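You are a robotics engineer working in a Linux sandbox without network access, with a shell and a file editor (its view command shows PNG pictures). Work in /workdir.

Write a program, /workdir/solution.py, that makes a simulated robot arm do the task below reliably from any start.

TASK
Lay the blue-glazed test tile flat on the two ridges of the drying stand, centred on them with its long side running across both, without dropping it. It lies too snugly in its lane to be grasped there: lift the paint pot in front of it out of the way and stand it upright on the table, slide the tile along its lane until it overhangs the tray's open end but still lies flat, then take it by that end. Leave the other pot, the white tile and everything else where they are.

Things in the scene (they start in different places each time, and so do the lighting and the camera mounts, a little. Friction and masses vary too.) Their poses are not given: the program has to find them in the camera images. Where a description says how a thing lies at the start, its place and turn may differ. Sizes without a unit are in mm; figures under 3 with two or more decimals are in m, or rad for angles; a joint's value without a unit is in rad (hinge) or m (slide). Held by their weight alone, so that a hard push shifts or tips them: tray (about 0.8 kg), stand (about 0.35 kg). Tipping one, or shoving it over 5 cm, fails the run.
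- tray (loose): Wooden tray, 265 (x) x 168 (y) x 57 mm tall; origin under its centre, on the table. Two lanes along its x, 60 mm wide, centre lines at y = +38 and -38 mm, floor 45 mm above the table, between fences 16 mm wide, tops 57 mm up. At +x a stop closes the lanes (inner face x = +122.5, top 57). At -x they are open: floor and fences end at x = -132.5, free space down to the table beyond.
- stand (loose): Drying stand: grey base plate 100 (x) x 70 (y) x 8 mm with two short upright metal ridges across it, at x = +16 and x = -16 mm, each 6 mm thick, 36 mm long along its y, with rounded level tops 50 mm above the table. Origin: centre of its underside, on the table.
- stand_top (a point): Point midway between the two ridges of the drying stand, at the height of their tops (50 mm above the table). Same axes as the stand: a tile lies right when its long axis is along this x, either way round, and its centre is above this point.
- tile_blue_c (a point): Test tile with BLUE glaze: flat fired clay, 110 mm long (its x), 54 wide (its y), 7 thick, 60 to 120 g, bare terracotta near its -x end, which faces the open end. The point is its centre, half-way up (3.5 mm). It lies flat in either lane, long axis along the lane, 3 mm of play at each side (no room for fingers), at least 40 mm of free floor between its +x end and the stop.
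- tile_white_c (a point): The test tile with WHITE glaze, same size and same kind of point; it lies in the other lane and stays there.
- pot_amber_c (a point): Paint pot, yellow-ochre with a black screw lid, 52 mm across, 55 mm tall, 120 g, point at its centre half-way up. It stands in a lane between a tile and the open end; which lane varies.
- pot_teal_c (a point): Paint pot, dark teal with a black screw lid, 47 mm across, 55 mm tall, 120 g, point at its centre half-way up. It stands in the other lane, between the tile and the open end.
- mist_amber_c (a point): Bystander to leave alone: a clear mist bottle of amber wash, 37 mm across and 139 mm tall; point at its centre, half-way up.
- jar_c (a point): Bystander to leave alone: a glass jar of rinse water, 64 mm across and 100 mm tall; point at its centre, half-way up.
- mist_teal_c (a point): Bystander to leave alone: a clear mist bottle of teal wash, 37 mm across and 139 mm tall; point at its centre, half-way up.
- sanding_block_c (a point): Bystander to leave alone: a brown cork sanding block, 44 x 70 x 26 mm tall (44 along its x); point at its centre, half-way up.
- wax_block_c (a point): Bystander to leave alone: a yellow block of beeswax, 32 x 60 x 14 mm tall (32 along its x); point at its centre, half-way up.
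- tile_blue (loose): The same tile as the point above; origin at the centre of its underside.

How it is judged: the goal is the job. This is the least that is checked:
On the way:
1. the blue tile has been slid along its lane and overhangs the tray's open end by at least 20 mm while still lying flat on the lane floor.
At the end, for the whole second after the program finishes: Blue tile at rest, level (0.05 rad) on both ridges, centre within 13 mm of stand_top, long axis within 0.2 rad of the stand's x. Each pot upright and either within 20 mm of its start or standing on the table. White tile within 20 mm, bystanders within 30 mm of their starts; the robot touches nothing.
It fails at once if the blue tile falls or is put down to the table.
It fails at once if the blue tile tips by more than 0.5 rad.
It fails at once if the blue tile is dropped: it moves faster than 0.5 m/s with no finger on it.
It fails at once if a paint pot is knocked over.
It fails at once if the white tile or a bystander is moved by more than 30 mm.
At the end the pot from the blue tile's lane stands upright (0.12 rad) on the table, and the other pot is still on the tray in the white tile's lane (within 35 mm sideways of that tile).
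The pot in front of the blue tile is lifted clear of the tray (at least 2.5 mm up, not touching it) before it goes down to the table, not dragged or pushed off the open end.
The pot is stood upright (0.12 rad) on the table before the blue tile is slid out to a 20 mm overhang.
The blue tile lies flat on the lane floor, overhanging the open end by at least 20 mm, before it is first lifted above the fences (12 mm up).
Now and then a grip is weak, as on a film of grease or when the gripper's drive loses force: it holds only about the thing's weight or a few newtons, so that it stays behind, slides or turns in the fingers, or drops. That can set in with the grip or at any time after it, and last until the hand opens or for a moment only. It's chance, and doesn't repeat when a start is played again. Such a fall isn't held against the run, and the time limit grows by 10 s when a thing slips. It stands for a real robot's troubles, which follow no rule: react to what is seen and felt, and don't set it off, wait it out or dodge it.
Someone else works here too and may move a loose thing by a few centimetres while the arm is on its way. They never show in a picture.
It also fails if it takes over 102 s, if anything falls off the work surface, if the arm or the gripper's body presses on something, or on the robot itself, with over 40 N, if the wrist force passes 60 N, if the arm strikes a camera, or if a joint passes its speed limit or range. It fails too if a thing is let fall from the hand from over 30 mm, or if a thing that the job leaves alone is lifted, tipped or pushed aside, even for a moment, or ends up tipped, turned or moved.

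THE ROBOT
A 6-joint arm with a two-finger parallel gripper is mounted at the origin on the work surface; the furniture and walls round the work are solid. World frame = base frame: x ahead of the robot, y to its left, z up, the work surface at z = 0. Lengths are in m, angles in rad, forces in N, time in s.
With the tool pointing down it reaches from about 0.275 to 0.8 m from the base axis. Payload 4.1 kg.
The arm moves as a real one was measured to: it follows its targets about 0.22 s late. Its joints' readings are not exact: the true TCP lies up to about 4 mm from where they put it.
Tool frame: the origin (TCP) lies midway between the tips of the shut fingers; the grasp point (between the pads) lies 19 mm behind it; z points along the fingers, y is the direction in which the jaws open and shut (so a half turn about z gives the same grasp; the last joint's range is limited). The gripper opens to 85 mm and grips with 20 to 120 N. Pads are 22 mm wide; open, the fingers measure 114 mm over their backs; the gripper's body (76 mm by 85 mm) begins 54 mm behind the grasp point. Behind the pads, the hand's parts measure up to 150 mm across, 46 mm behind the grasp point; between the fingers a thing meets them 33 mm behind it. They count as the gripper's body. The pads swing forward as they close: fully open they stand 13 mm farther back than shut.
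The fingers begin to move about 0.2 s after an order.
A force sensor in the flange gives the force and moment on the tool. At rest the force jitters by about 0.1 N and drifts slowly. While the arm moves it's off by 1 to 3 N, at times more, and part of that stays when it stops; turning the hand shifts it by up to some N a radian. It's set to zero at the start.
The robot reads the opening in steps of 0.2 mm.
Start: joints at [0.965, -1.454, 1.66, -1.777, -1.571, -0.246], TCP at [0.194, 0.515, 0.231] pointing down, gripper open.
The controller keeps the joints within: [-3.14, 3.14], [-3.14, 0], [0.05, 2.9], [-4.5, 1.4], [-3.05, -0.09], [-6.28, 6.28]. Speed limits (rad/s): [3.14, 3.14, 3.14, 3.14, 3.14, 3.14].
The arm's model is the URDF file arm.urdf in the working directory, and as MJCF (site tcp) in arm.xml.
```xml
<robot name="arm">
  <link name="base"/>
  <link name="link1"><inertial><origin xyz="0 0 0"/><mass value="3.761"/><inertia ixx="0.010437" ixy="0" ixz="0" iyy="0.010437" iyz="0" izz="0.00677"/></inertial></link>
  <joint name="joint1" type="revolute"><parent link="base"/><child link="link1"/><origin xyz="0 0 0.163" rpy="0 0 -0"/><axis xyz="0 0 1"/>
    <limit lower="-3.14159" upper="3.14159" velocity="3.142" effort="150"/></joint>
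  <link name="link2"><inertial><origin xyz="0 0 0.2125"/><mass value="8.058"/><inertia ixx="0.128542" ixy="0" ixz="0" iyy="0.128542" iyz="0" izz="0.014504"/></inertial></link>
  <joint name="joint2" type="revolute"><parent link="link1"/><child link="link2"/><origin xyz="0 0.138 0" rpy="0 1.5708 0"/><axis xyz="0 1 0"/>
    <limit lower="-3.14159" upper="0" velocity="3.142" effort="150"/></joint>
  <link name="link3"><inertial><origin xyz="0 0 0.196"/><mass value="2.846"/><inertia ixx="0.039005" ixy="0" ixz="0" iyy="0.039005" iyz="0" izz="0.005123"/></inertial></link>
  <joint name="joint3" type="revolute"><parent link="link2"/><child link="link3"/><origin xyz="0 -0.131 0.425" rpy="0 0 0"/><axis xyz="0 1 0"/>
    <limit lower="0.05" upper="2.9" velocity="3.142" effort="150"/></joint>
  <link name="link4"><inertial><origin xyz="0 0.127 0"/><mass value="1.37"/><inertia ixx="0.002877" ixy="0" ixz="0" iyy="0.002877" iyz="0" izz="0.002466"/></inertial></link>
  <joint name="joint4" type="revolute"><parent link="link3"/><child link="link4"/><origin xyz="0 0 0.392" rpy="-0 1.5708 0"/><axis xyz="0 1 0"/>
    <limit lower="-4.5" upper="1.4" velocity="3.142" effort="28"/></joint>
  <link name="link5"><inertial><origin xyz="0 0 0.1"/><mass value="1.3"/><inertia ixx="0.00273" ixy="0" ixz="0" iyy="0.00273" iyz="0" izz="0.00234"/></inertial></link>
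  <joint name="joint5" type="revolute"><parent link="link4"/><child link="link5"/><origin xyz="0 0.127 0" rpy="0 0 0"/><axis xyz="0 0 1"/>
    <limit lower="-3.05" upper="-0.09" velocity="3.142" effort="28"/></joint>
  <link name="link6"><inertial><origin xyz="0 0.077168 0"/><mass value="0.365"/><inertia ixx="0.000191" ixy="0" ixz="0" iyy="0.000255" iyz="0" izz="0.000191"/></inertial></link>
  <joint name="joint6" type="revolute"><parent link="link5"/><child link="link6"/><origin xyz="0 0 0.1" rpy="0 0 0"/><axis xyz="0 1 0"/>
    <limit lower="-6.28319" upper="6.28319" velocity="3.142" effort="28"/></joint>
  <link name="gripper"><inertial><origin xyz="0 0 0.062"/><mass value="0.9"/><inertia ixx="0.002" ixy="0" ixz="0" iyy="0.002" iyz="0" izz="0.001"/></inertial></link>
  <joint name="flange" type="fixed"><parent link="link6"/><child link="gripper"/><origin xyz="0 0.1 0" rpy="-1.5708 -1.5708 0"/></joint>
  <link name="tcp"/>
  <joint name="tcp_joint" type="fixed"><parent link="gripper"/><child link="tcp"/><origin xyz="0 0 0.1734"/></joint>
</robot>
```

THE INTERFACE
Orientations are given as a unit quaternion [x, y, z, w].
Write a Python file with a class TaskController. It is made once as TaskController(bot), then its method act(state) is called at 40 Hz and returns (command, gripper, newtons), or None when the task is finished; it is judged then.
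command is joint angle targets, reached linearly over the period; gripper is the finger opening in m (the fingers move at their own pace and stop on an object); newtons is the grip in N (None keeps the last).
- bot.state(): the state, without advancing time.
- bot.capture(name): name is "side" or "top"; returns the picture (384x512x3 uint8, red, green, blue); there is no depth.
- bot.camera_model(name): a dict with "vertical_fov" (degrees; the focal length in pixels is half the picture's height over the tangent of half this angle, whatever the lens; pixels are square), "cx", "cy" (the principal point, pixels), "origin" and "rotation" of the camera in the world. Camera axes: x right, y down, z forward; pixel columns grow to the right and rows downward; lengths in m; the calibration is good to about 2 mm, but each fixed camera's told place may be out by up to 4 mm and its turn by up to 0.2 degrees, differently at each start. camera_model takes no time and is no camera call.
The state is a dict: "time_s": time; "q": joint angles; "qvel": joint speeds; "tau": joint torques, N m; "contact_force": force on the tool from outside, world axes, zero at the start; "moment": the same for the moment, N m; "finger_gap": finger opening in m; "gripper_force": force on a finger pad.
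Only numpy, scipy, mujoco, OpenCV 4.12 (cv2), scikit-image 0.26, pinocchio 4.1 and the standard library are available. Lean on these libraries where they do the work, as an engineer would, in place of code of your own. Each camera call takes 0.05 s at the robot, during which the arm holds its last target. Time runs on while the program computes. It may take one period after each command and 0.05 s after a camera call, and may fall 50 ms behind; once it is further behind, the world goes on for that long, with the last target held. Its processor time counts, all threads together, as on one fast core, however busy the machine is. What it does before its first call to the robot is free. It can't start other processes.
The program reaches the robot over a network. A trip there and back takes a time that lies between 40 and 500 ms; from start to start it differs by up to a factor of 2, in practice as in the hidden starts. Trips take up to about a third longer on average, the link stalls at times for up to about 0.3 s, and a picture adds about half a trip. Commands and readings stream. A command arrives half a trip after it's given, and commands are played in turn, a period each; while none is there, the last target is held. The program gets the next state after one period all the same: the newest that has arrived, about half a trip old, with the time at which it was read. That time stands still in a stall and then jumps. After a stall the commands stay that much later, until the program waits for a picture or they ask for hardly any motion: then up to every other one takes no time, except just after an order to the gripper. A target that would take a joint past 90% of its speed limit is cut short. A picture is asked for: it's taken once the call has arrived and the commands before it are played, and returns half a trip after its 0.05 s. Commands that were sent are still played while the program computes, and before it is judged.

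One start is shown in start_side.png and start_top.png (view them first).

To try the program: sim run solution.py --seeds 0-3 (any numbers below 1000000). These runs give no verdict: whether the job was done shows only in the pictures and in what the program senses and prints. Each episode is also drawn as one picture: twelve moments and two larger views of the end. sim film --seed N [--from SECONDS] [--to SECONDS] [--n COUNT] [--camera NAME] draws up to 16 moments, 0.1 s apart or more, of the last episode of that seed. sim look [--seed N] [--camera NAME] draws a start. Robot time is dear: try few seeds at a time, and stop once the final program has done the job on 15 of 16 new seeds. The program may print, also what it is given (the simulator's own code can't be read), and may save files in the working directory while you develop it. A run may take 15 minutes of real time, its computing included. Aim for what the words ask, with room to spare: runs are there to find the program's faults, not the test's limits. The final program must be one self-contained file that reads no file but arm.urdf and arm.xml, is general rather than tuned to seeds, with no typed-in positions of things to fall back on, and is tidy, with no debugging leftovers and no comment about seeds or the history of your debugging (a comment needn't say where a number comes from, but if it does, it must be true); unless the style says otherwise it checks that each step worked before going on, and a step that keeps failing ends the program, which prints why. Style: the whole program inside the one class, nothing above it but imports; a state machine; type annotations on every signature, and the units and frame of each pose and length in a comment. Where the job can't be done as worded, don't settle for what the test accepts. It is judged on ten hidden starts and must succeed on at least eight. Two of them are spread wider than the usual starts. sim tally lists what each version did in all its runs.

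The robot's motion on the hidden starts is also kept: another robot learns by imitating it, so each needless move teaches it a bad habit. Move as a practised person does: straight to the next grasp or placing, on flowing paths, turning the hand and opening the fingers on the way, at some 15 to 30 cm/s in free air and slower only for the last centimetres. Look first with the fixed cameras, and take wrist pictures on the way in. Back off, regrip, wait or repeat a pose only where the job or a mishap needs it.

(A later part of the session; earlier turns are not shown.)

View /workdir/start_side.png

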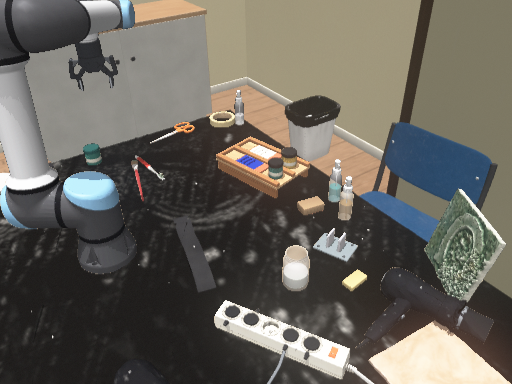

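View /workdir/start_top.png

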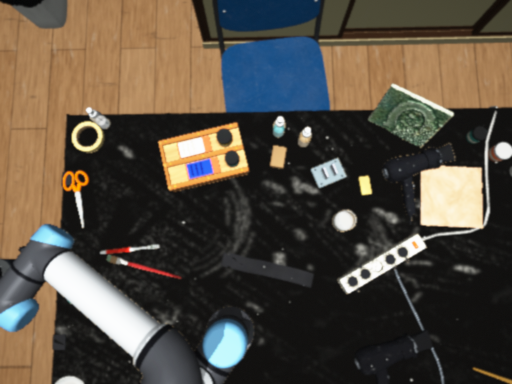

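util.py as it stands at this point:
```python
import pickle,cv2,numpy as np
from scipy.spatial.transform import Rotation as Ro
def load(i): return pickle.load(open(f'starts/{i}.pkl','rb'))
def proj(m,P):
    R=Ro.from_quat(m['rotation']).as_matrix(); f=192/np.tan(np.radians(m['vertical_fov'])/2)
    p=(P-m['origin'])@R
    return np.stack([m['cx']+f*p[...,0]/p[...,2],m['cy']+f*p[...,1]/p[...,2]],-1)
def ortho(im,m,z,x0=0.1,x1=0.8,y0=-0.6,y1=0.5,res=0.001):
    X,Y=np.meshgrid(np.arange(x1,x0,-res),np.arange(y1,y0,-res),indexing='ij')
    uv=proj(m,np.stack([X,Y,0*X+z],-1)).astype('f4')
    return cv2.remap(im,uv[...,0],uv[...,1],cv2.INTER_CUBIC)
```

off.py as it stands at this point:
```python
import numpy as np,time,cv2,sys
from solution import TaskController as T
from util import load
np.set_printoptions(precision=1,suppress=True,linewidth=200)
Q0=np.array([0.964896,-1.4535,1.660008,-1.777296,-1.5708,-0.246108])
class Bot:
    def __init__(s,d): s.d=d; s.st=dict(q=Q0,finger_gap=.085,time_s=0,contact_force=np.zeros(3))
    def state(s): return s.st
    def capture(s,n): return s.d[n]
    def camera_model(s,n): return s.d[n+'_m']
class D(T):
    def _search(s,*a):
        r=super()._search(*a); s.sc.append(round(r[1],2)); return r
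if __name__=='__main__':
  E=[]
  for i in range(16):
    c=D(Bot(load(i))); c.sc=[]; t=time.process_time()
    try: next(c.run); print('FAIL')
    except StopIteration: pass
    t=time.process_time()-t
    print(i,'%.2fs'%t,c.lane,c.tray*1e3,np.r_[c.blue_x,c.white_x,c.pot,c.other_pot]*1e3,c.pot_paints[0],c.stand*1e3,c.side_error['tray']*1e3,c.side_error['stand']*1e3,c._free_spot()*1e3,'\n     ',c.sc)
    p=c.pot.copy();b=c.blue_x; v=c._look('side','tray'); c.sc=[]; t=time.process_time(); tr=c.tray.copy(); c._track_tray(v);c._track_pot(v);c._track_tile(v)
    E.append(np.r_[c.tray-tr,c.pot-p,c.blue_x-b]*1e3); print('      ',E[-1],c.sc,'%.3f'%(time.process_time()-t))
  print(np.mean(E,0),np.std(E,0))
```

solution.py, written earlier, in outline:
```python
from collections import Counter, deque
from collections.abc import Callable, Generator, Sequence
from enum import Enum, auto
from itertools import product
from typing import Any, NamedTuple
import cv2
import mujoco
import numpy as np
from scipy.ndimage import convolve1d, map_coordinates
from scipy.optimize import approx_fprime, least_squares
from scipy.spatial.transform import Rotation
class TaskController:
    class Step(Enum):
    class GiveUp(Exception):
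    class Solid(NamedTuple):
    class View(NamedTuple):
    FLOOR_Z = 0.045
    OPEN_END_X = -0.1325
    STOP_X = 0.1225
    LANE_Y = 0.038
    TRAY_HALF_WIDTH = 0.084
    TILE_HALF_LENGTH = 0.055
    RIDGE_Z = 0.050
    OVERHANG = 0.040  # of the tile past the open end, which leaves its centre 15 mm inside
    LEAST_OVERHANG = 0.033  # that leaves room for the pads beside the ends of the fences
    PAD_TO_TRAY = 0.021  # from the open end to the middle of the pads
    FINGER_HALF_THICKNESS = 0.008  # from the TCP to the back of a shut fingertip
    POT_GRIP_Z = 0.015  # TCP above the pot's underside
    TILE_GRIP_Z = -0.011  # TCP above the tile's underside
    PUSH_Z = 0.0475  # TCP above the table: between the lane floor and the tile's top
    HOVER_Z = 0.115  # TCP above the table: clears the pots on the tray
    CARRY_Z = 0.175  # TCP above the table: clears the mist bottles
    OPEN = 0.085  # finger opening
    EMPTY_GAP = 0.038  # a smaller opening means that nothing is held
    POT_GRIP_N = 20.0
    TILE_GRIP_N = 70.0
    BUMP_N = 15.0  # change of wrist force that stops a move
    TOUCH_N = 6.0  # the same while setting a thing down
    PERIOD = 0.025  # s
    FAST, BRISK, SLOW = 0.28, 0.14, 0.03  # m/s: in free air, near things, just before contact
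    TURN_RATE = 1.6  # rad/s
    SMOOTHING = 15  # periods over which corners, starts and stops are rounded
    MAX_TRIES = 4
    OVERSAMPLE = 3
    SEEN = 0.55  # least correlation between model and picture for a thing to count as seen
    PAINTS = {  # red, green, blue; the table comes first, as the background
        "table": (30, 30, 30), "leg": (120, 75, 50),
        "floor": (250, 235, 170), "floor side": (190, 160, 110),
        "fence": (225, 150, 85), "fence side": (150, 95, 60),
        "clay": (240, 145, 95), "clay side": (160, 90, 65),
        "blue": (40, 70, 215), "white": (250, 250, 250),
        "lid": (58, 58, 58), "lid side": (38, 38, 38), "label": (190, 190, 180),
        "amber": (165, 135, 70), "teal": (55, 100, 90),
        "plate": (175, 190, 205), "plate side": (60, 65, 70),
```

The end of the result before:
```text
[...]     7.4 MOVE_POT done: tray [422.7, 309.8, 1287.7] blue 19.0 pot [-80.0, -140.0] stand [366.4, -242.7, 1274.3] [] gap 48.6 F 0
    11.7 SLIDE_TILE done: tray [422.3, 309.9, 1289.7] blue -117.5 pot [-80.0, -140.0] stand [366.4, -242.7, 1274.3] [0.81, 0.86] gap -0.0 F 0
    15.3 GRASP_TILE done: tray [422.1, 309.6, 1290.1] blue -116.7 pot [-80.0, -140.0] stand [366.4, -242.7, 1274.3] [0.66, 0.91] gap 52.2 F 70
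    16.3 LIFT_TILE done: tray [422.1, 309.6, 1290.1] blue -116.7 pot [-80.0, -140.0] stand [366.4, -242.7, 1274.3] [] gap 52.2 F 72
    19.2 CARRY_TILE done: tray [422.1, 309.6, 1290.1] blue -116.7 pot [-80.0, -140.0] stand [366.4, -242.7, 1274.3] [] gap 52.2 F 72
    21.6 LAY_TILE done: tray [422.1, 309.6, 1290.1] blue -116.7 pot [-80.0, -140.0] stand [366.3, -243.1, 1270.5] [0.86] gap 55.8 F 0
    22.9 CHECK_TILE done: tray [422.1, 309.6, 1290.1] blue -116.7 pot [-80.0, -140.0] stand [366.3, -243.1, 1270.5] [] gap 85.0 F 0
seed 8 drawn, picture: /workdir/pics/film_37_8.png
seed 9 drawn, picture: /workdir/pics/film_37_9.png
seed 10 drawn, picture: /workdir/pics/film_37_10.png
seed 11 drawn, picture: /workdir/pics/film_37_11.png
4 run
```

```bash
cd /workdir; cat > looks.py <<'E'
import pickle,sys,cv2,numpy as np
from util import proj
rows=[]
for s in sys.argv[1:]:
    log,looks=pickle.load(open(f'logs/s{s}.pkl','rb')); row=[]
    for l in looks[2:]:
        v=l['vars']; c=proj(l['model'],np.r_[v['target'][:2],.06]).astype(int)
        im=cv2.copyMakeBorder(l['image'],60,60,60,60,0)[c[1]+10:c[1]+100,c[0]+15:c[0]+105]
        im=cv2.resize(im,(320,320),interpolation=cv2.INTER_CUBIC); cv2.putText(im,s+' '+l['step'],(3,14),0,.5,(0,255,0)); row.append(im)
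    while len(row)%6: row.append(0*im)
    rows+=[np.hstack(row[k:k+6]) for k in range(0,len(row),6)]
cv2.imwrite('a.png',np.vstack(rows)[...,::-1])
E
python looks.py 8 9 10 11
```

View /workdir/a.png

View /workdir/pics/film_37_10.png

```text
Traceback (most recent call last):
  File "/workdir/looks.py", line 5, in <module>
    log,looks=pickle.load(open(f'logs/s{s}.pkl','rb')); row=[]
              ~~~~~~~~~~~^^^^^^^^^^^^^^^^^^^^^^^^^^^^^
ModuleNotFoundError: No module named 'program'
```

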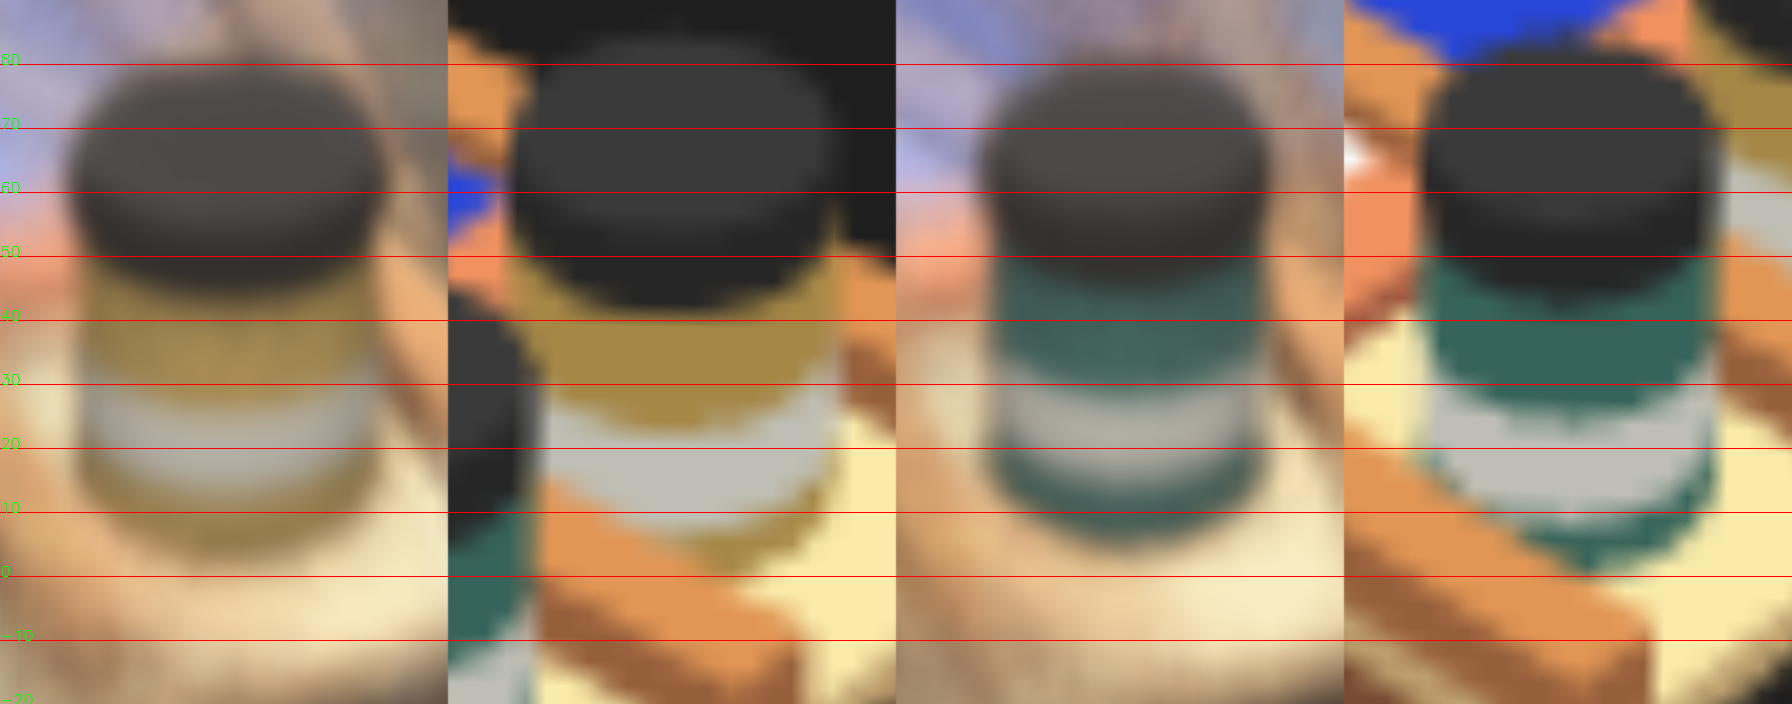

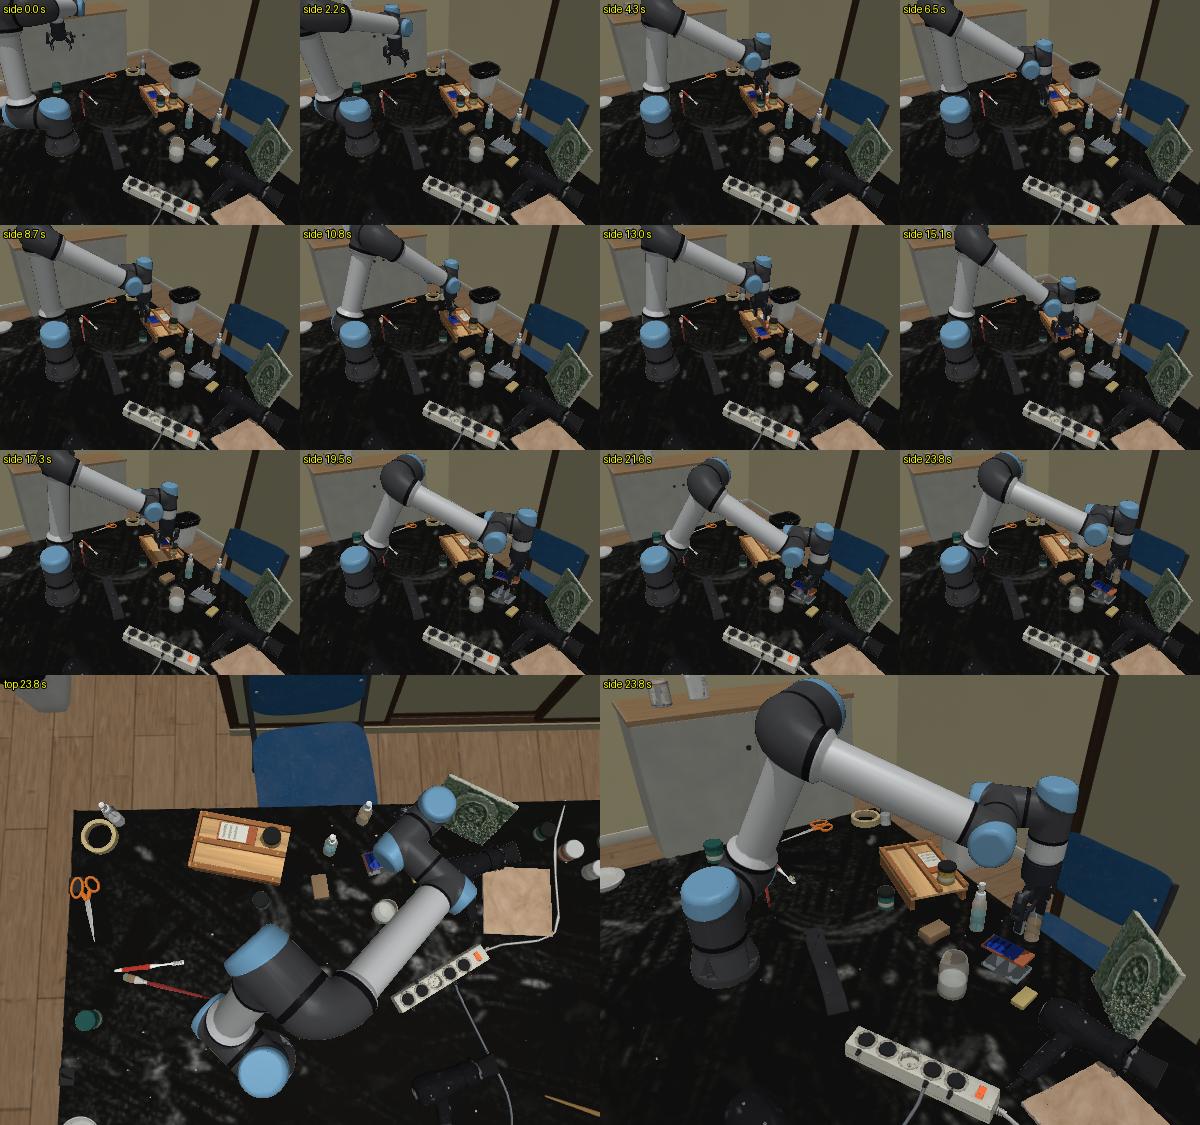

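```bash
cd /workdir; echo "from solution import *" > program.py; python looks.py 8 9 10 11
```

View /workdir/a.png

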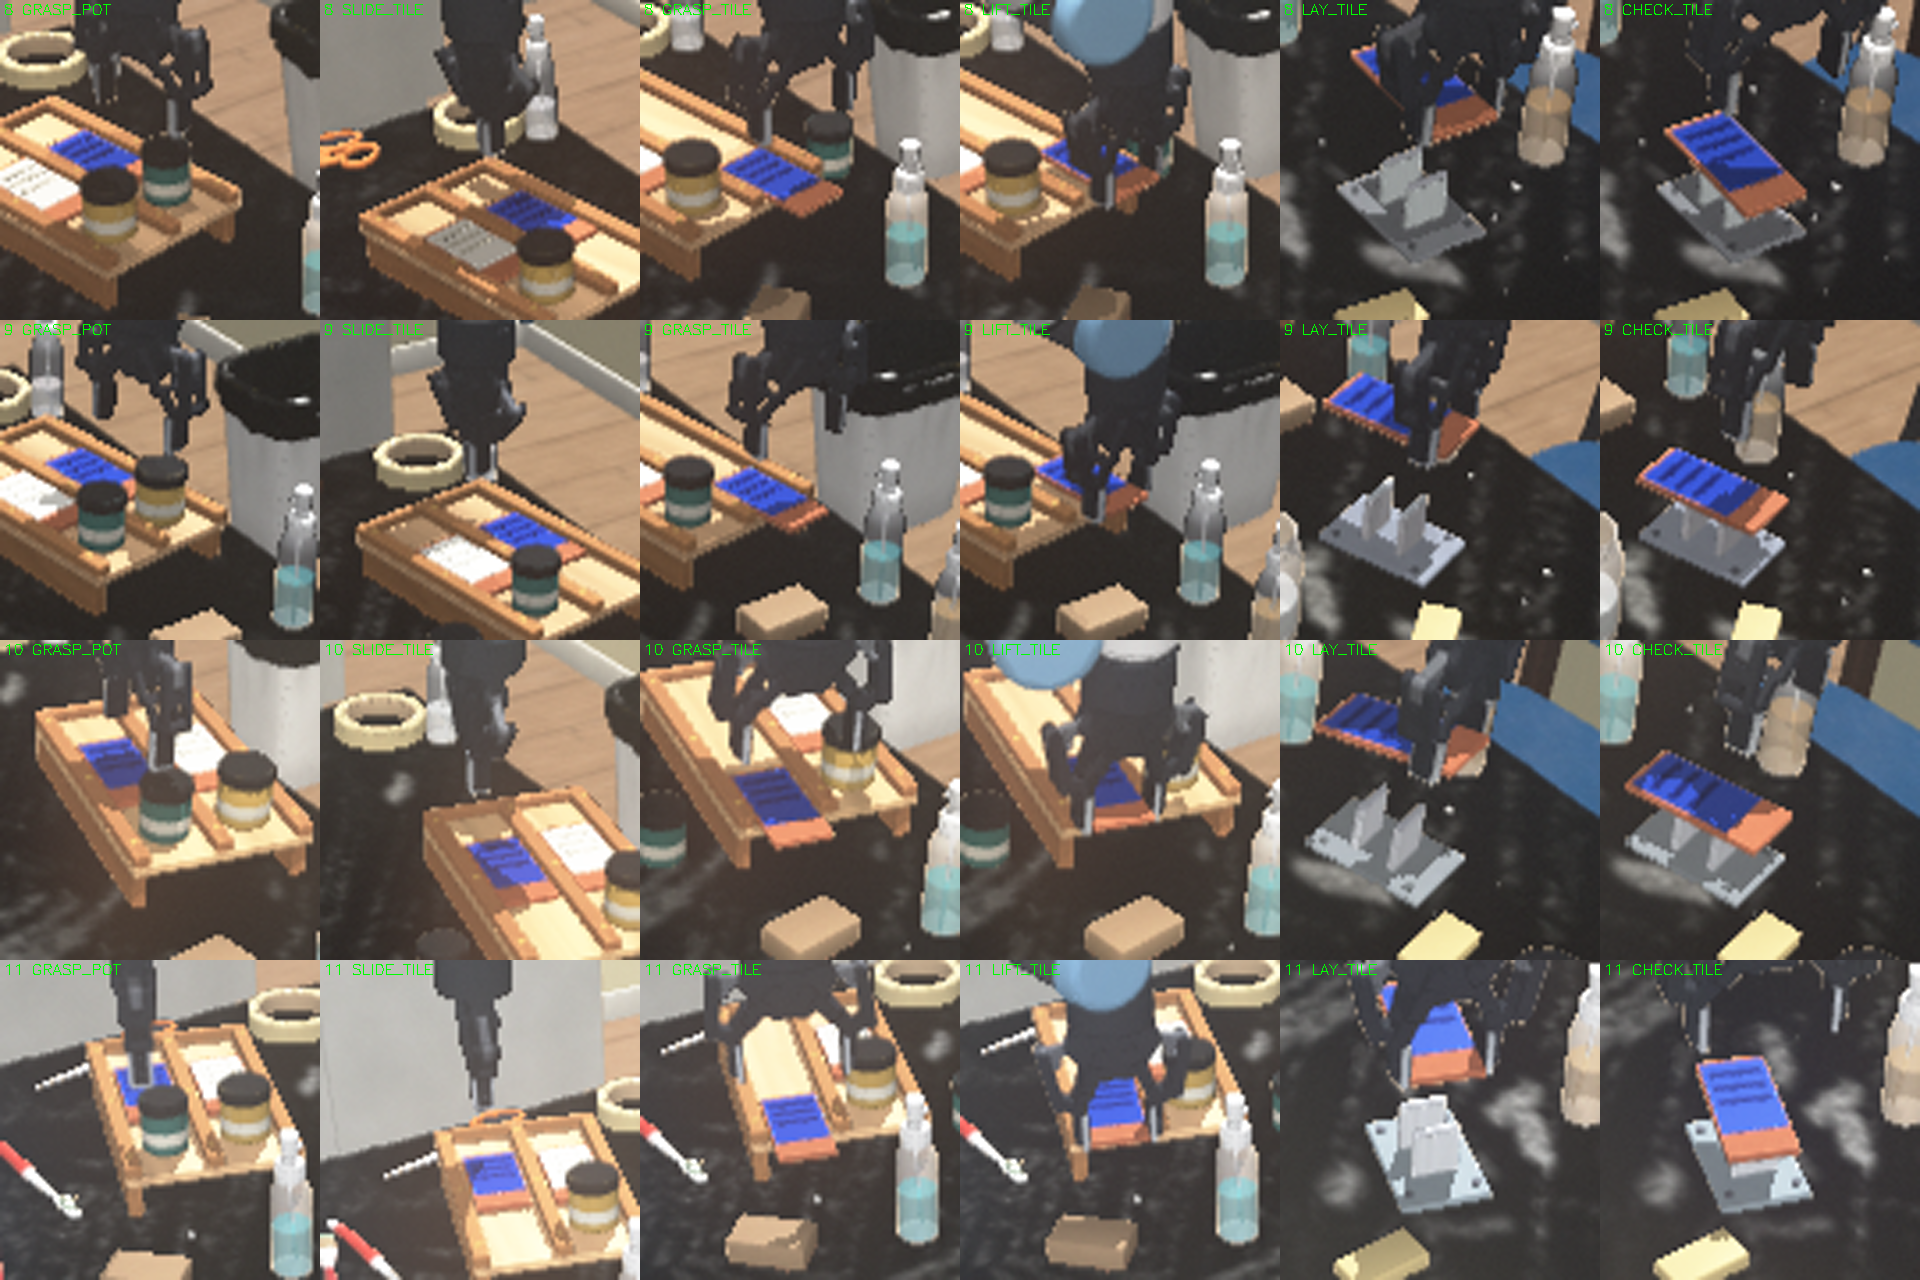

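```bash
cd /workdir; cat > replay.py <<'E'
from off import *
import pickle
def views(seed,steps=None):
    log,looks=pickle.load(open(f'logs/s{seed}.pkl','rb'))
    for l in looks:
        if steps and l['step'] not in steps: continue
        b=Bot({l['name']:l['image'],l['name']+'_m':l['model']}); c=D(b); c.sc=[]
        c.__dict__.update(l['vars']); b.st=l['vars']['state']
        yield l['step'],c,c._look(l['name'],l['near'])
E
cat > t3.py <<'E'
from replay import *
from scipy.ndimage import map_coordinates
import solution
mt=cv2.matchTemplate
def f_log(x): return np.log(x.astype('f4')+20)
def f_chr(x): x=x.astype('f4'); return x/np.maximum(x.max(2,keepdims=True),130)
def f_mix(x): l=np.log(x.astype('f4')+20); m=l.mean(2,keepdims=True); return l-0.5*m
for name,f in (('raw',lambda x:x),('log',f_log),('chr',f_chr),('mix',f_mix)):
  for grow in (2,1):
    cv2.matchTemplate=lambda a,b,m,mask: mt(f(a),f(b),m,mask=mask if grow==2 else cv2.erode(mask,np.ones((3,3))))
    R={}
    for s in (8,9,10,11):
        for st,c,v in views(s):
            add=lambda k,m,g,sp:R.setdefault(k,[]).append(c._search(v,m,np.array(g,float),sp)[1])
            if st in('GRASP_POT','SLIDE_TILE','GRASP_TILE'):
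                add('tray',c._tray_solids,c.tray,(.06,.06))
            if st in('SLIDE_TILE','GRASP_TILE'): add('tile',lambda x:c._tray_solids(blue_x=x[0]),[c.blue_x],[.14])
            if st=='GRASP_POT': add('pot',lambda x:c._tray_solids(pot=x),c.pot,(.05,.006))
            if st=='SLIDE_TILE': c.pot_in_lane=True; add('nopot',lambda x:c._tray_solids(pot=x),[-.087,c.lane],(.05,.006))
            if st=='CHECK_TILE': add('notile',lambda x:c._tray_solids(blue_x=x[0]),[c.blue_x],[.14])
            if st=='LAY_TILE': add('stand',c._stand_solids,c.stand,(.07,.07)); add('nostand',c._stand_solids,c.stand+[-.02,-.11,0],(.07,.07))
    print(name,grow,{k:'%.2f-%.2f'%(min(x),max(x)) for k,x in R.items()})
E
python t3.py
python - <<'E'
import pickle,numpy as np
from off import *
c=T(Bot({}))
for s in (8,9,10,11):
    log,_=pickle.load(open(f'logs/s{s}.pkl','rb'))
    for step in('MOVE_POT','LAY_TILE'):
        L=[l for l in log if l[1]==step][-32::2]
        print(s,step,[(round((c._tool_frame(l[3]['q'])[0][2]-L[-1][2][2])*1e3,1).item(),round(l[3]['contact_force'][2],1).item(),int(l[4]>0)) for l in L])
E
```

```text
raw 2 {'tray': '0.64-0.91', 'pot': '0.61-0.85', 'tile': '0.76-0.92', 'nopot': '0.52-0.63', 'stand': '0.70-0.86', 'nostand': '0.30-0.42', 'notile': '0.21-0.38'}
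raw 1 {'tray': '0.62-0.90', 'pot': '0.71-0.85', 'tile': '0.76-0.90', 'nopot': '0.51-0.60', 'stand': '0.67-0.81', 'nostand': '0.28-0.37', 'notile': '0.10-0.31'}
log 2 {'tray': '0.65-0.90', 'pot': '0.55-0.85', 'tile': '0.78-0.92', 'nopot': '0.42-0.67', 'stand': '0.73-0.89', 'nostand': '0.33-0.45', 'notile': '0.26-0.45'}
log 1 {'tray': '0.61-0.90', 'pot': '0.71-0.86', 'tile': '0.77-0.89', 'nopot': '0.46-0.62', 'stand': '0.71-0.87', 'nostand': '0.30-0.40', 'notile': '0.14-0.35'}
chr 2 {'tray': '0.65-0.91', 'pot': '0.67-0.83', 'tile': '0.79-0.92', 'nopot': '0.31-0.70', 'stand': '0.71-0.93', 'nostand': '0.34-0.46', 'notile': '0.13-0.31'}
chr 1 {'tray': '0.64-0.91', 'pot': '0.73-0.83', 'tile': '0.83-0.91', 'nopot': '0.36-0.64', 'stand': '0.70-0.91', 'nostand': '0.31-0.40', 'notile': '0.03-0.26'}
mix 2 {'tray': '0.68-0.91', 'pot': '0.62-0.85', 'tile': '0.86-0.93', 'nopot': '0.41-0.62', 'stand': '0.73-0.89', 'nostand': '0.33-0.44', 'notile': '0.20-0.40'}
mix 1 {'tray': '0.66-0.90', 'pot': '0.75-0.85', 'tile': '0.86-0.92', 'nopot': '0.41-0.56', 'stand': '0.71-0.87', 'nostand': '0.30-0.39', 'notile': '0.12-0.32'}
8 MOVE_POT [(20.7, -1.0, 0), (15.0, -1.3, 0), (12.7, -1.0, 0), (8.2, -1.1, 0), (6.8, -0.9, 0), (5.0, -1.0, 0), (4.0, -0.9, 0), (2.2, -1.1, 0), (1.7, -1.1, 0), (1.1, -1.0, 1), (0.5, -0.8, 1), (0.4, -1.1, 1), (0.2, 1.1, 1), (0.2, 1.7, 1), (0.2, 1.7, 1), (0.2, 1.7, 1)]
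8 LAY_TILE [(6.3, -0.4, 0), (4.0, -0.9, 0), (3.1, -0.9, 0), (2.1, -0.9, 0), (2.1, -0.9, 0), (2.1, -0.9, 0), (2.1, -0.9, 0), (2.1, -0.9, 0), (0.6, 5.5, 1), (0.5, 6.1, 1), (0.5, 6.5, 1), (0.5, 6.5, 1), (0.5, 6.5, 1), (0.5, 6.7, 1), (0.5, 6.7, 1), (0.5, 6.8, 1)]
9 MOVE_POT [(22.4, -1.9, 0), (17.7, -1.8, 0), (14.4, -1.8, 0), (10.7, -2.0, 0), (9.0, -1.7, 0), (6.1, -0.9, 0), (4.4, -1.1, 0), (3.0, -1.0, 0), (2.0, -1.5, 0), (1.3, -1.1, 1), (0.9, -0.9, 1), (0.6, -1.1, 1), (0.3, -1.1, 1), (0.2, -0.9, 1), (0.1, 0.2, 1), (0.1, -0.6, 1)]
9 LAY_TILE [(19.8, -1.5, 0), (16.3, -1.2, 0), (11.7, -1.4, 0), (9.4, -1.5, 0), (7.0, -0.9, 0), (4.8, -0.7, 0), (3.4, -0.8, 0), (2.4, -0.9, 0), (1.5, -1.0, 1), (1.0, -0.8, 1), (0.7, 1.6, 1), (0.5, 3.7, 1), (0.5, 4.4, 1), (0.5, 5.2, 1), (0.5, 5.3, 1), (0.5, 5.3, 1)]
10 MOVE_POT [(18.6, -1.0, 0), (17.2, -1.0, 0), (11.3, -1.3, 0), (8.7, -1.4, 0), (6.8, -1.0, 0), (5.0, -1.5, 0), (3.5, -1.4, 0), (2.2, -0.7, 0), (1.7, -0.6, 0), (0.9, -0.6, 1), (0.6, -0.5, 1), (0.3, -0.4, 1), (0.2, -0.2, 1), (0.1, 1.7, 1), (0.1, 2.3, 1), (0.1, 2.9, 1)]
10 LAY_TILE [(-0.6, 10.8, 0), (-2.5, 18.0, 0), (-3.5, 15.6, 0), (-4.7, 16.8, 0), (-5.5, 16.0, 0), (-4.8, 12.8, 0), (-3.5, 7.8, 0), (-2.6, 4.5, 0), (-1.7, 0.9, 0), (-1.2, -0.7, 1), (-0.9, -1.3, 1), (-0.7, -1.4, 1), (-0.5, -1.4, 1), (-0.4, -1.3, 1), (-0.2, -1.3, 1), (-0.2, -1.2, 1)]
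11 MOVE_POT [(20.9, -0.9, 0), (15.8, -1.2, 0), (12.8, -1.3, 0), (10.4, -1.1, 0), (7.1, -1.4, 0), (5.2, -1.0, 0), (3.6, -0.7, 0), (3.2, -0.6, 0), (1.7, -0.7, 0), (1.2, -0.6, 1), (0.7, -0.4, 1), (0.4, -0.4, 1), (0.2, 0.8, 1), (0.2, 1.8, 1), (0.2, 2.2, 1), (0.1, 2.4, 1)]
11 LAY_TILE [(21.2, -1.2, 0), (16.8, -0.5, 0), (12.6, -0.7, 0), (10.2, -0.7, 0), (7.7, -0.5, 0), (6.7, -0.5, 0), (4.9, -0.5, 0), (2.8, -0.7, 0), (1.9, -0.1, 0), (1.2, 4.3, 1), (1.0, 6.2, 1), (0.8, 8.3, 1), (0.7, 9.4, 1), (0.6, 10.6, 1), (0.6, 11.3, 1), (0.5, 11.5, 1)]
```

```bash
cd /workdir; python - <<'E'
import pickle,numpy as np
from off import *
c=T(Bot({}))
log,_=pickle.load(open(f'logs/s10.pkl','rb'))
for l in log[::2]:
    if l[1] in('LIFT_TILE','CARRY_TILE','LAY_TILE'): print('%.2f'%l[0],l[1],l[2][2:3]*1e3,c._tool_frame(l[3]['q'])[0]*1e3,l[3]['contact_force'],l[3]['moment']*1e3,'%.1f %.1f'%(l[3]['finger_gap']*1e3,l[3]['gripper_force']))
E
sim film --seed 10 --from 17 --to 22 --n 12 --camera side
```

```text
15.47 LIFT_TILE [34.1] [519.7 -69.8  34.5] [-3.7  0.3 11.3] [366.1 883.4  85.2] 52.2 70.5
15.51 LIFT_TILE [34.4] [519.7 -69.8  34.6] [-3.4  0.2 10.3] [276.4 785.4  74.5] 52.2 70.6
15.56 LIFT_TILE [35.5] [519.7 -69.8  34.6] [-3.4 -0.  10.3] [286.1 798.8  80.7] 52.2 70.6
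15.62 LIFT_TILE [37.5] [519.8 -69.8  34.6] [-3.5 -0.  10.4] [289.8 815.8  88.9] 52.2 70.6
15.65 LIFT_TILE [40.4] [519.8 -69.8  34.6] [-3.2  0.  10.3] [280.9 839.9  82.2] 52.2 70.6
15.70 LIFT_TILE [44.] [519.8 -69.8  34.6] [-3.3  0.  10.3] [284.3 805.7  78.4] 52.2 70.6
15.77 LIFT_TILE [47.6] [519.7 -69.8  34.7] [-2.2 -0.2  8.3] [227.7 541.5  59.8] 52.2 71.0
15.82 LIFT_TILE [50.5] [519.7 -69.7  34.9] [-0.1 -0.4  3. ] [ 85.2 -75.9   8.4] 52.2 71.9
15.87 LIFT_TILE [52.5] [519.5 -69.7  35.4] [ 1.8 -0.9 -1.9] [-147.7 -409.7  -49.9] 52.2 72.8
15.90 LIFT_TILE [53.6] [519.5 -69.6  36.1] [ 1.1 -1.1 -2. ] [-132.2 -367.9  -54.4] 52.2 72.8
15.95 LIFT_TILE [53.9] [519.4 -69.6  37.8] [ 1.5 -0.8 -2. ] [-138.7 -373.9  -48.8] 52.2 72.8
16.02 LIFT_TILE [54.] [519.4 -69.7  40.8] [ 1.2 -1.  -1.4] [ -99.  -252.2  -37.2] 52.2 72.8
16.07 LIFT_TILE [54.] [519.5 -69.7  43.5] [ 0.6 -1.  -1.3] [ -71.5 -117.9  -20.2] 52.2 72.8
16.11 LIFT_TILE [54.] [519.5 -69.7  45.7] [ 0.4 -0.9 -1.5] [-42.6 -28.1 -19.7] 52.2 72.8
16.14 LIFT_TILE [54.] [519.5 -69.7  47.2] [ 0.  -0.5 -1.2] [-20.3  30.8 -21.4] 52.2 72.8
16.47 CARRY_TILE [54.2] [519.4 -69.6  53.5] [ 0.1 -0.5 -1.5] [-15.   33.7  -5.5] 52.2 72.8
16.52 CARRY_TILE [55.2] [519.4 -69.6  53.6] [ 0.2 -0.4 -1.3] [-17.4  39.3 -10.3] 52.2 72.8
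16.55 CARRY_TILE [58.] [519.4 -69.6  53.7] [ 0.2 -0.3 -1.5] [-22.7  32.5  -0.6] 52.2 72.8
16.60 CARRY_TILE [63.5] [519.4 -69.6  53.8] [ 0.2 -0.2 -1.5] [-24.5  38.5  -2.8] 52.2 72.8
16.65 CARRY_TILE [71.7] [519.4 -69.6  53.9] [ 0.1 -0.3 -1.6] [-31.2  38.3  -4.6] 52.2 72.8
16.72 CARRY_TILE [81.7] [519.4 -69.6  53.9] [-0.1 -0.3 -1.4] [-27.5  27.1  -6.3] 52.2 72.8
16.77 CARRY_TILE [92.5] [519.3 -69.6  54.2] [-0.2 -0.3 -1.4] [-43.5  19.7  -4.8] 52.2 72.8
16.81 CARRY_TILE [103.5] [519.3 -69.6  54.8] [ 0.  -0.1 -1.7] [-31.8  13.2  -9.2] 52.2 72.8
16.87 CARRY_TILE [114.5] [519.2 -69.6  56.7] [-0.1 -0.1 -2. ] [-29.1  22.1  -9.4] 52.2 72.8
16.91 CARRY_TILE [125.5] [519.2 -69.6  59.4] [ 0.  -0.6 -2. ] [-32.7  27.3 -10.5] 52.2 72.8
16.96 CARRY_TILE [136.5] [519.2 -69.6  64.1] [-0.  -1.2 -2.5] [-31.5  36.8 -15.1] 52.2 72.8
17.02 CARRY_TILE [147.3] [519.4 -69.6  71.8] [ 0.  -0.1 -2.1] [-16.6  19.9 -15. ] 52.2 72.8
17.06 CARRY_TILE [157.3] [519.5 -69.7  78.4] [-0.5  0.2 -2. ] [-22.8  15.4  -9.3] 52.2 72.8
17.12 CARRY_TILE [165.5] [519.7 -69.8  88.8] [-0.4 -0.2 -1.9] [-27.   22.5 -14.3] 52.2 72.8
17.16 CARRY_TILE [171.] [519.8 -69.8  96.9] [-0.9 -0.  -1.1] [-14.7  18.5 -19.1] 52.2 72.8
17.21 CARRY_TILE [173.8] [520.  -69.9 106.9] [-0.3  0.9 -1.3] [-21.7  13.4 -13.4] 52.2 72.8
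17.25 CARRY_TILE [174.8] [520.1 -70.  115.6] [-0.5 -0.3 -1.6] [-16.7  35.8  -8.3] 52.2 72.8
17.28 CARRY_TILE [175.] [520.1 -70.1 122.5] [-1.   0.1 -0.9] [ 10.7  20.2 -25.6] 52.2 72.8
17.36 CARRY_TILE [175.] [520.4 -71.1 137.9] [-0.5  0.2 -0.4] [ 73.   28.8 -22.9] 52.2 72.8
17.42 CARRY_TILE [175.] [520.8 -73.6 148.6] [-0.2  0.4  0.3] [117.8  35.8  -6.6] 52.2 72.8
17.46 CARRY_TILE [175.] [521.2 -77.  155.1] [ 0.2  0.8 -0.4] [151.4  39.4 -20.4] 52.2 72.8
17.48 CARRY_TILE [175.] [521.6 -79.7 158.4] [ 0.2  1.  -0.3] [132.   58.7  -5.6] 52.2 72.8
17.57 CARRY_TILE [175.] [523.3 -92.5 166.4] [ 0.8  1.6 -1.2] [82.5 50.5 13.6] 52.2 72.8
17.62 CARRY_TILE [175.] [ 524.6 -102.6  169.3] [-0.7  0.4 -1.4] [ 59.3  45.7 -15.4] 52.2 72.8
17.65 CARRY_TILE [175.] [ 525.6 -110.   170.8] [-1.2  0.3 -1.1] [21.9 23.6 -9.5] 52.2 72.8
17.72 CARRY_TILE [175.] [ 527.8 -125.8  172.7] [-0.9 -0.  -1.2] [-20.1  26.3  -8.7] 52.2 72.8
17.75 CARRY_TILE [175.] [ 528.8 -134.   173.3] [-0.4 -0.6 -0. ] [-8.3 30.9 -2.1] 52.2 72.8
17.79 CARRY_TILE [175.] [ 530.2 -144.4  173.9] [-0.1  0.5 -0.7] [-20.   24.3  -0.1] 52.2 72.8
17.87 CARRY_TILE [175.] [ 532.8 -163.8  174.5] [-0.6  0.  -1.2] [-21.2   3.5 -23.2] 52.2 72.9
17.92 CARRY_TILE [175.] [ 534.6 -177.1  174.7] [ 0.6 -1.1 -1.9] [-16.5  40.  -18.3] 52.0 75.2
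17.96 CARRY_TILE [175.] [ 536.1 -188.3  174.9] [ 0.4 -0.1 -0.1] [-5.9 22.3 -4.5] 53.0 36.4
18.02 CARRY_TILE [175.] [ 538.2 -204.2  175.1] [ 0.3 -1.  -2.9] [-422.9   -5.7  -13.9] 52.6 48.4
18.07 CARRY_TILE [175.] [ 540.  -217.9  175.1] [-0.3  0.2 -0.7] [-28.9   0.1 -13.1] 52.0 74.5
18.11 CARRY_TILE [174.8] [ 541.6 -229.4  175.2] [-0.7 -0.6 -0.9] [-33.8  16.  -26.4] 52.0 74.6
18.17 CARRY_TILE [173.9] [ 543.7 -245.5  175.2] [-0.3 -1.1 -1.5] [-35.3  13.6 -25.7] 52.0 74.6
18.21 CARRY_TILE [171.4] [ 545.2 -257.   175.3] [ 1.  -1.4 -1.2] [-34.8  14.5 -11.8] 52.0 74.6
18.27 CARRY_TILE [166.4] [ 547.3 -273.2  175.3] [-0.  -0.7 -1.2] [-37.5   6.4 -26.6] 52.0 74.6
18.30 CARRY_TILE [159.] [ 548.6 -282.5  175.3] [-0.5 -0.9 -1.2] [-30.5   8.7 -22.1] 52.0 74.6
18.37 CARRY_TILE [149.9] [ 551.  -301.   175.3] [-0.3 -0.7 -0.9] [-35.9  13.9 -31.1] 52.0 74.6
18.42 CARRY_TILE [140.1] [ 552.8 -314.6  175.2] [-0.  -0.7 -0.8] [-69.8  -0.2 -28.5] 52.0 74.6
18.46 CARRY_TILE [130.6] [ 554.2 -325.6  174.7] [-0.9 -1.5 -0.4] [-120.3   -6.3   -8.8] 52.0 74.6
18.51 CARRY_TILE [122.2] [ 555.7 -337.8  173.5] [ 0.6 -2.7 -0.5] [-164.    -3.3  -37.7] 52.0 74.6
18.56 CARRY_TILE [115.9] [ 556.9 -348.3  170.9] [-0.6 -2.4 -0.1] [-190.6  -25.6  -30.5] 52.0 74.6
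18.62 CARRY_TILE [112.1] [ 557.9 -357.7  165.9] [-0.  -1.8 -0.3] [-191.8  -21.9  -23. ] 52.0 74.6
18.65 CARRY_TILE [110.5] [ 558.4 -361.8  162.1] [-0.  -2.2 -0.5] [-175.3  -14.6  -40.7] 52.0 74.6
18.72 CARRY_TILE [110.1] [ 558.9 -367.6  152.7] [ 0.3 -1.3 -0.7] [-118.7    0.1  -37.4] 52.0 74.6
18.76 CARRY_TILE [110.] [ 559.2 -369.9  146.3] [-0.  -1.1 -1.3] [-106.2   -3.2  -32. ] 52.0 74.6
18.82 LAY_TILE [110.] [ 559.4 -372.1  137.1] [ 0.2 -1.  -1.4] [-81.7 -19.9 -41.6] 52.0 74.6
18.87 LAY_TILE [110.] [ 559.4 -373.2  129.9] [ 0.3 -0.9 -1.8] [-68.6 -16.9 -37.7] 52.0 74.6
18.91 LAY_TILE [110.] [ 559.5 -373.8  124.9] [-0.2 -1.3 -1.4] [-48.3  -7.6 -44.7] 52.0 74.6
18.96 LAY_TILE [110.] [ 559.4 -374.2  120.1] [ 0.3 -1.5 -1.4] [-53.1  -3.6 -48.3] 52.0 74.6
19.01 LAY_TILE [110.] [ 559.4 -374.5  116.6] [ 0.2 -1.5 -1.2] [-49.9  -4.4 -56. ] 52.0 74.6
19.29 LAY_TILE [109.9] [ 559.5 -375.   110.5] [-0.2 -0.9 -0.4] [-36.4  -7.3 -42.4] 52.0 74.6
19.33 LAY_TILE [109.3] [ 559.5 -375.1  110.3] [-0.1 -1.2 -0.5] [-44.4  -9.1 -30.4] 52.0 74.6
19.39 LAY_TILE [107.7] [ 559.5 -375.1  110.1] [ 0.1 -1.1 -0.5] [-27.8 -16.3 -48.3] 52.0 74.6
19.45 LAY_TILE [104.3] [ 559.5 -375.1  110.1] [-0.1 -1.2 -0.3] [-31.4 -15.9 -29.5] 52.0 74.6
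19.49 LAY_TILE [99.3] [ 559.5 -375.1  110. ] [-0.1 -1.2 -0.4] [-38.2  -3.9 -43.5] 52.0 74.6
19.52 LAY_TILE [93.] [ 559.5 -375.1  110. ] [ 0.  -1.2 -0.3] [-31.9  -7.5 -44.9] 52.0 74.6
19.60 LAY_TILE [86.1] [ 559.5 -375.1  109.7] [-0.1 -1.2 -0.4] [-32.5 -11.2 -33.5] 52.0 74.6
19.64 LAY_TILE [79.1] [ 559.6 -375.1  109.2] [-0.2 -1.2 -0.2] [-26.1   2.2 -48.3] 52.0 74.6
19.70 LAY_TILE [72.2] [ 559.6 -375.1  107.9] [ 0. -1.  0.] [-12.1  -2.8 -47.9] 52.0 74.6
19.75 LAY_TILE [65.3] [ 559.6 -375.1  105.9] [-0.2 -1.3 -0.3] [-20.4  -4.6 -50.9] 52.0 74.6
19.79 LAY_TILE [59.] [ 559.6 -375.1  103.4] [-0.4 -1.3  0. ] [-37.1   0.8 -48.8] 52.0 74.6
19.82 LAY_TILE [53.6] [ 559.6 -375.2  101. ] [-0.  -1.   0.9] [-37.3 -25.6 -50.1] 52.0 74.6
19.90 LAY_TILE [49.6] [ 559.7 -375.2   93.8] [ 0.3 -1.5 -0.1] [-26.3   2.3 -43.8] 52.0 74.6
19.94 LAY_TILE [46.9] [ 559.7 -375.2   89.1] [ 0.  -1.9 -0.3] [-24.5 -10.6 -41.7] 52.0 74.6
19.98 LAY_TILE [45.] [ 559.7 -375.2   84.1] [-0.1 -2.4 -0.4] [-29.9  -3.6 -33.2] 52.0 74.6
20.05 LAY_TILE [43.5] [ 559.6 -375.2   75.6] [-0.2 -1.7 -1. ] [-37.6   2.3 -38.7] 52.0 74.6
20.10 LAY_TILE [42.] [ 559.6 -375.1   69.5] [ 0.  -1.2 -1.5] [-33.  -10.1 -36.1] 52.0 74.6
20.15 LAY_TILE [40.8] [ 559.6 -375.1   63.8] [-0.1 -1.  -1.3] [-32.  -11.1 -41. ] 52.0 74.6
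20.20 LAY_TILE [39.9] [ 559.5 -375.1   58.8] [ 0.2 -1.6 -0.8] [-35.9 -16.7 -43.8] 52.0 74.6
20.25 LAY_TILE [39.3] [ 559.5 -375.    54.5] [-0.1 -1.2 -0.8] [-40.5 -12.3 -39.1] 52.0 74.6
20.30 LAY_TILE [39.1] [ 559.5 -375.    51.1] [-0.1 -1.  -1.2] [-37.2   0.9 -32.6] 52.0 74.6
20.35 LAY_TILE [42.2] [ 559.6 -375.2   48.6] [-0.9 -2.3  8.1] [202.  431.9  17.2] 52.0 75.4
20.40 LAY_TILE [48.6] [ 559.7 -375.4   46.9] [-2.8 -1.8 15.1] [636.6 968.8  99.2] 52.0 75.9
20.44 LAY_TILE [48.6] [ 559.8 -375.6   45.7] [-4.3 -1.3 19. ] [ 898.9 1277.8  146.8] 52.0 76.2
20.50 LAY_TILE [48.6] [ 560.  -375.8   44.3] [-1.7 -2.9 18.9] [505.4 895.  119.8] 52.0 76.3
20.54 LAY_TILE [48.6] [ 560.1 -375.9   43.5] [-1.7 -3.8 15.5] [ 98.  669.1  83.9] 52.0 76.2
20.60 LAY_TILE [48.6] [ 560.  -375.9   43.3] [-0.7 -4.1 14.6] [ 54.  326.7  22.8] 52.0 76.2
20.65 LAY_TILE [48.6] [ 559.9 -375.8   44.5] [-0.7 -3.3 10.1] [ 61.9 308.6  25.1] 52.0 75.8
20.69 LAY_TILE [48.6] [ 559.9 -375.7   45.5] [-0.  -3.1  6.5] [-76.7 156.9 -11.3] 52.0 75.5
20.75 LAY_TILE [48.6] [ 559.8 -375.5   46.6] [ 0.3 -1.9  1.9] [ 17.1  28.  -49. ] 52.0 75.2
20.80 LAY_TILE [48.6] [ 559.7 -375.4   47.2] [ 0.3 -1.7 -0.3] [ 15.2   1.1 -49. ] 52.0 75.0
20.85 LAY_TILE [48.6] [ 559.6 -375.2   47.5] [ 0.2 -1.6 -1.2] [-17.8  19.3 -43.1] 52.0 74.9
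20.90 LAY_TILE [48.6] [ 559.6 -375.2   47.8] [ 0.1 -1.6 -1.3] [ -7.5  18.7 -47. ] 52.0 74.9
20.93 LAY_TILE [48.6] [ 559.6 -375.2   48. ] [ 0.3 -1.5 -1.2] [-10.1  21.6 -45.4] 52.0 74.9
20.99 LAY_TILE [48.6] [ 559.6 -375.2   48.2] [ 0.2 -1.5 -1.2] [-21.2  13.7 -51. ] 52.0 74.9
21.05 LAY_TILE [48.6] [ 559.6 -375.2   48.3] [ 0.2 -1.4 -1.3] [-21.3   9.3 -42.1] 52.0 74.9
21.10 LAY_TILE [48.6] [ 559.6 -375.2   48.4] [-0.1 -1.6 -1.3] [-12.2  24.2 -43.9] 52.0 74.9
21.15 LAY_TILE [48.6] [ 559.6 -375.2   48.4] [-0.  -1.4 -0.8] [ 30.4  32.3 -45.1] 54.3 0.0
picture: /workdir/pics/part_0_10.png
```

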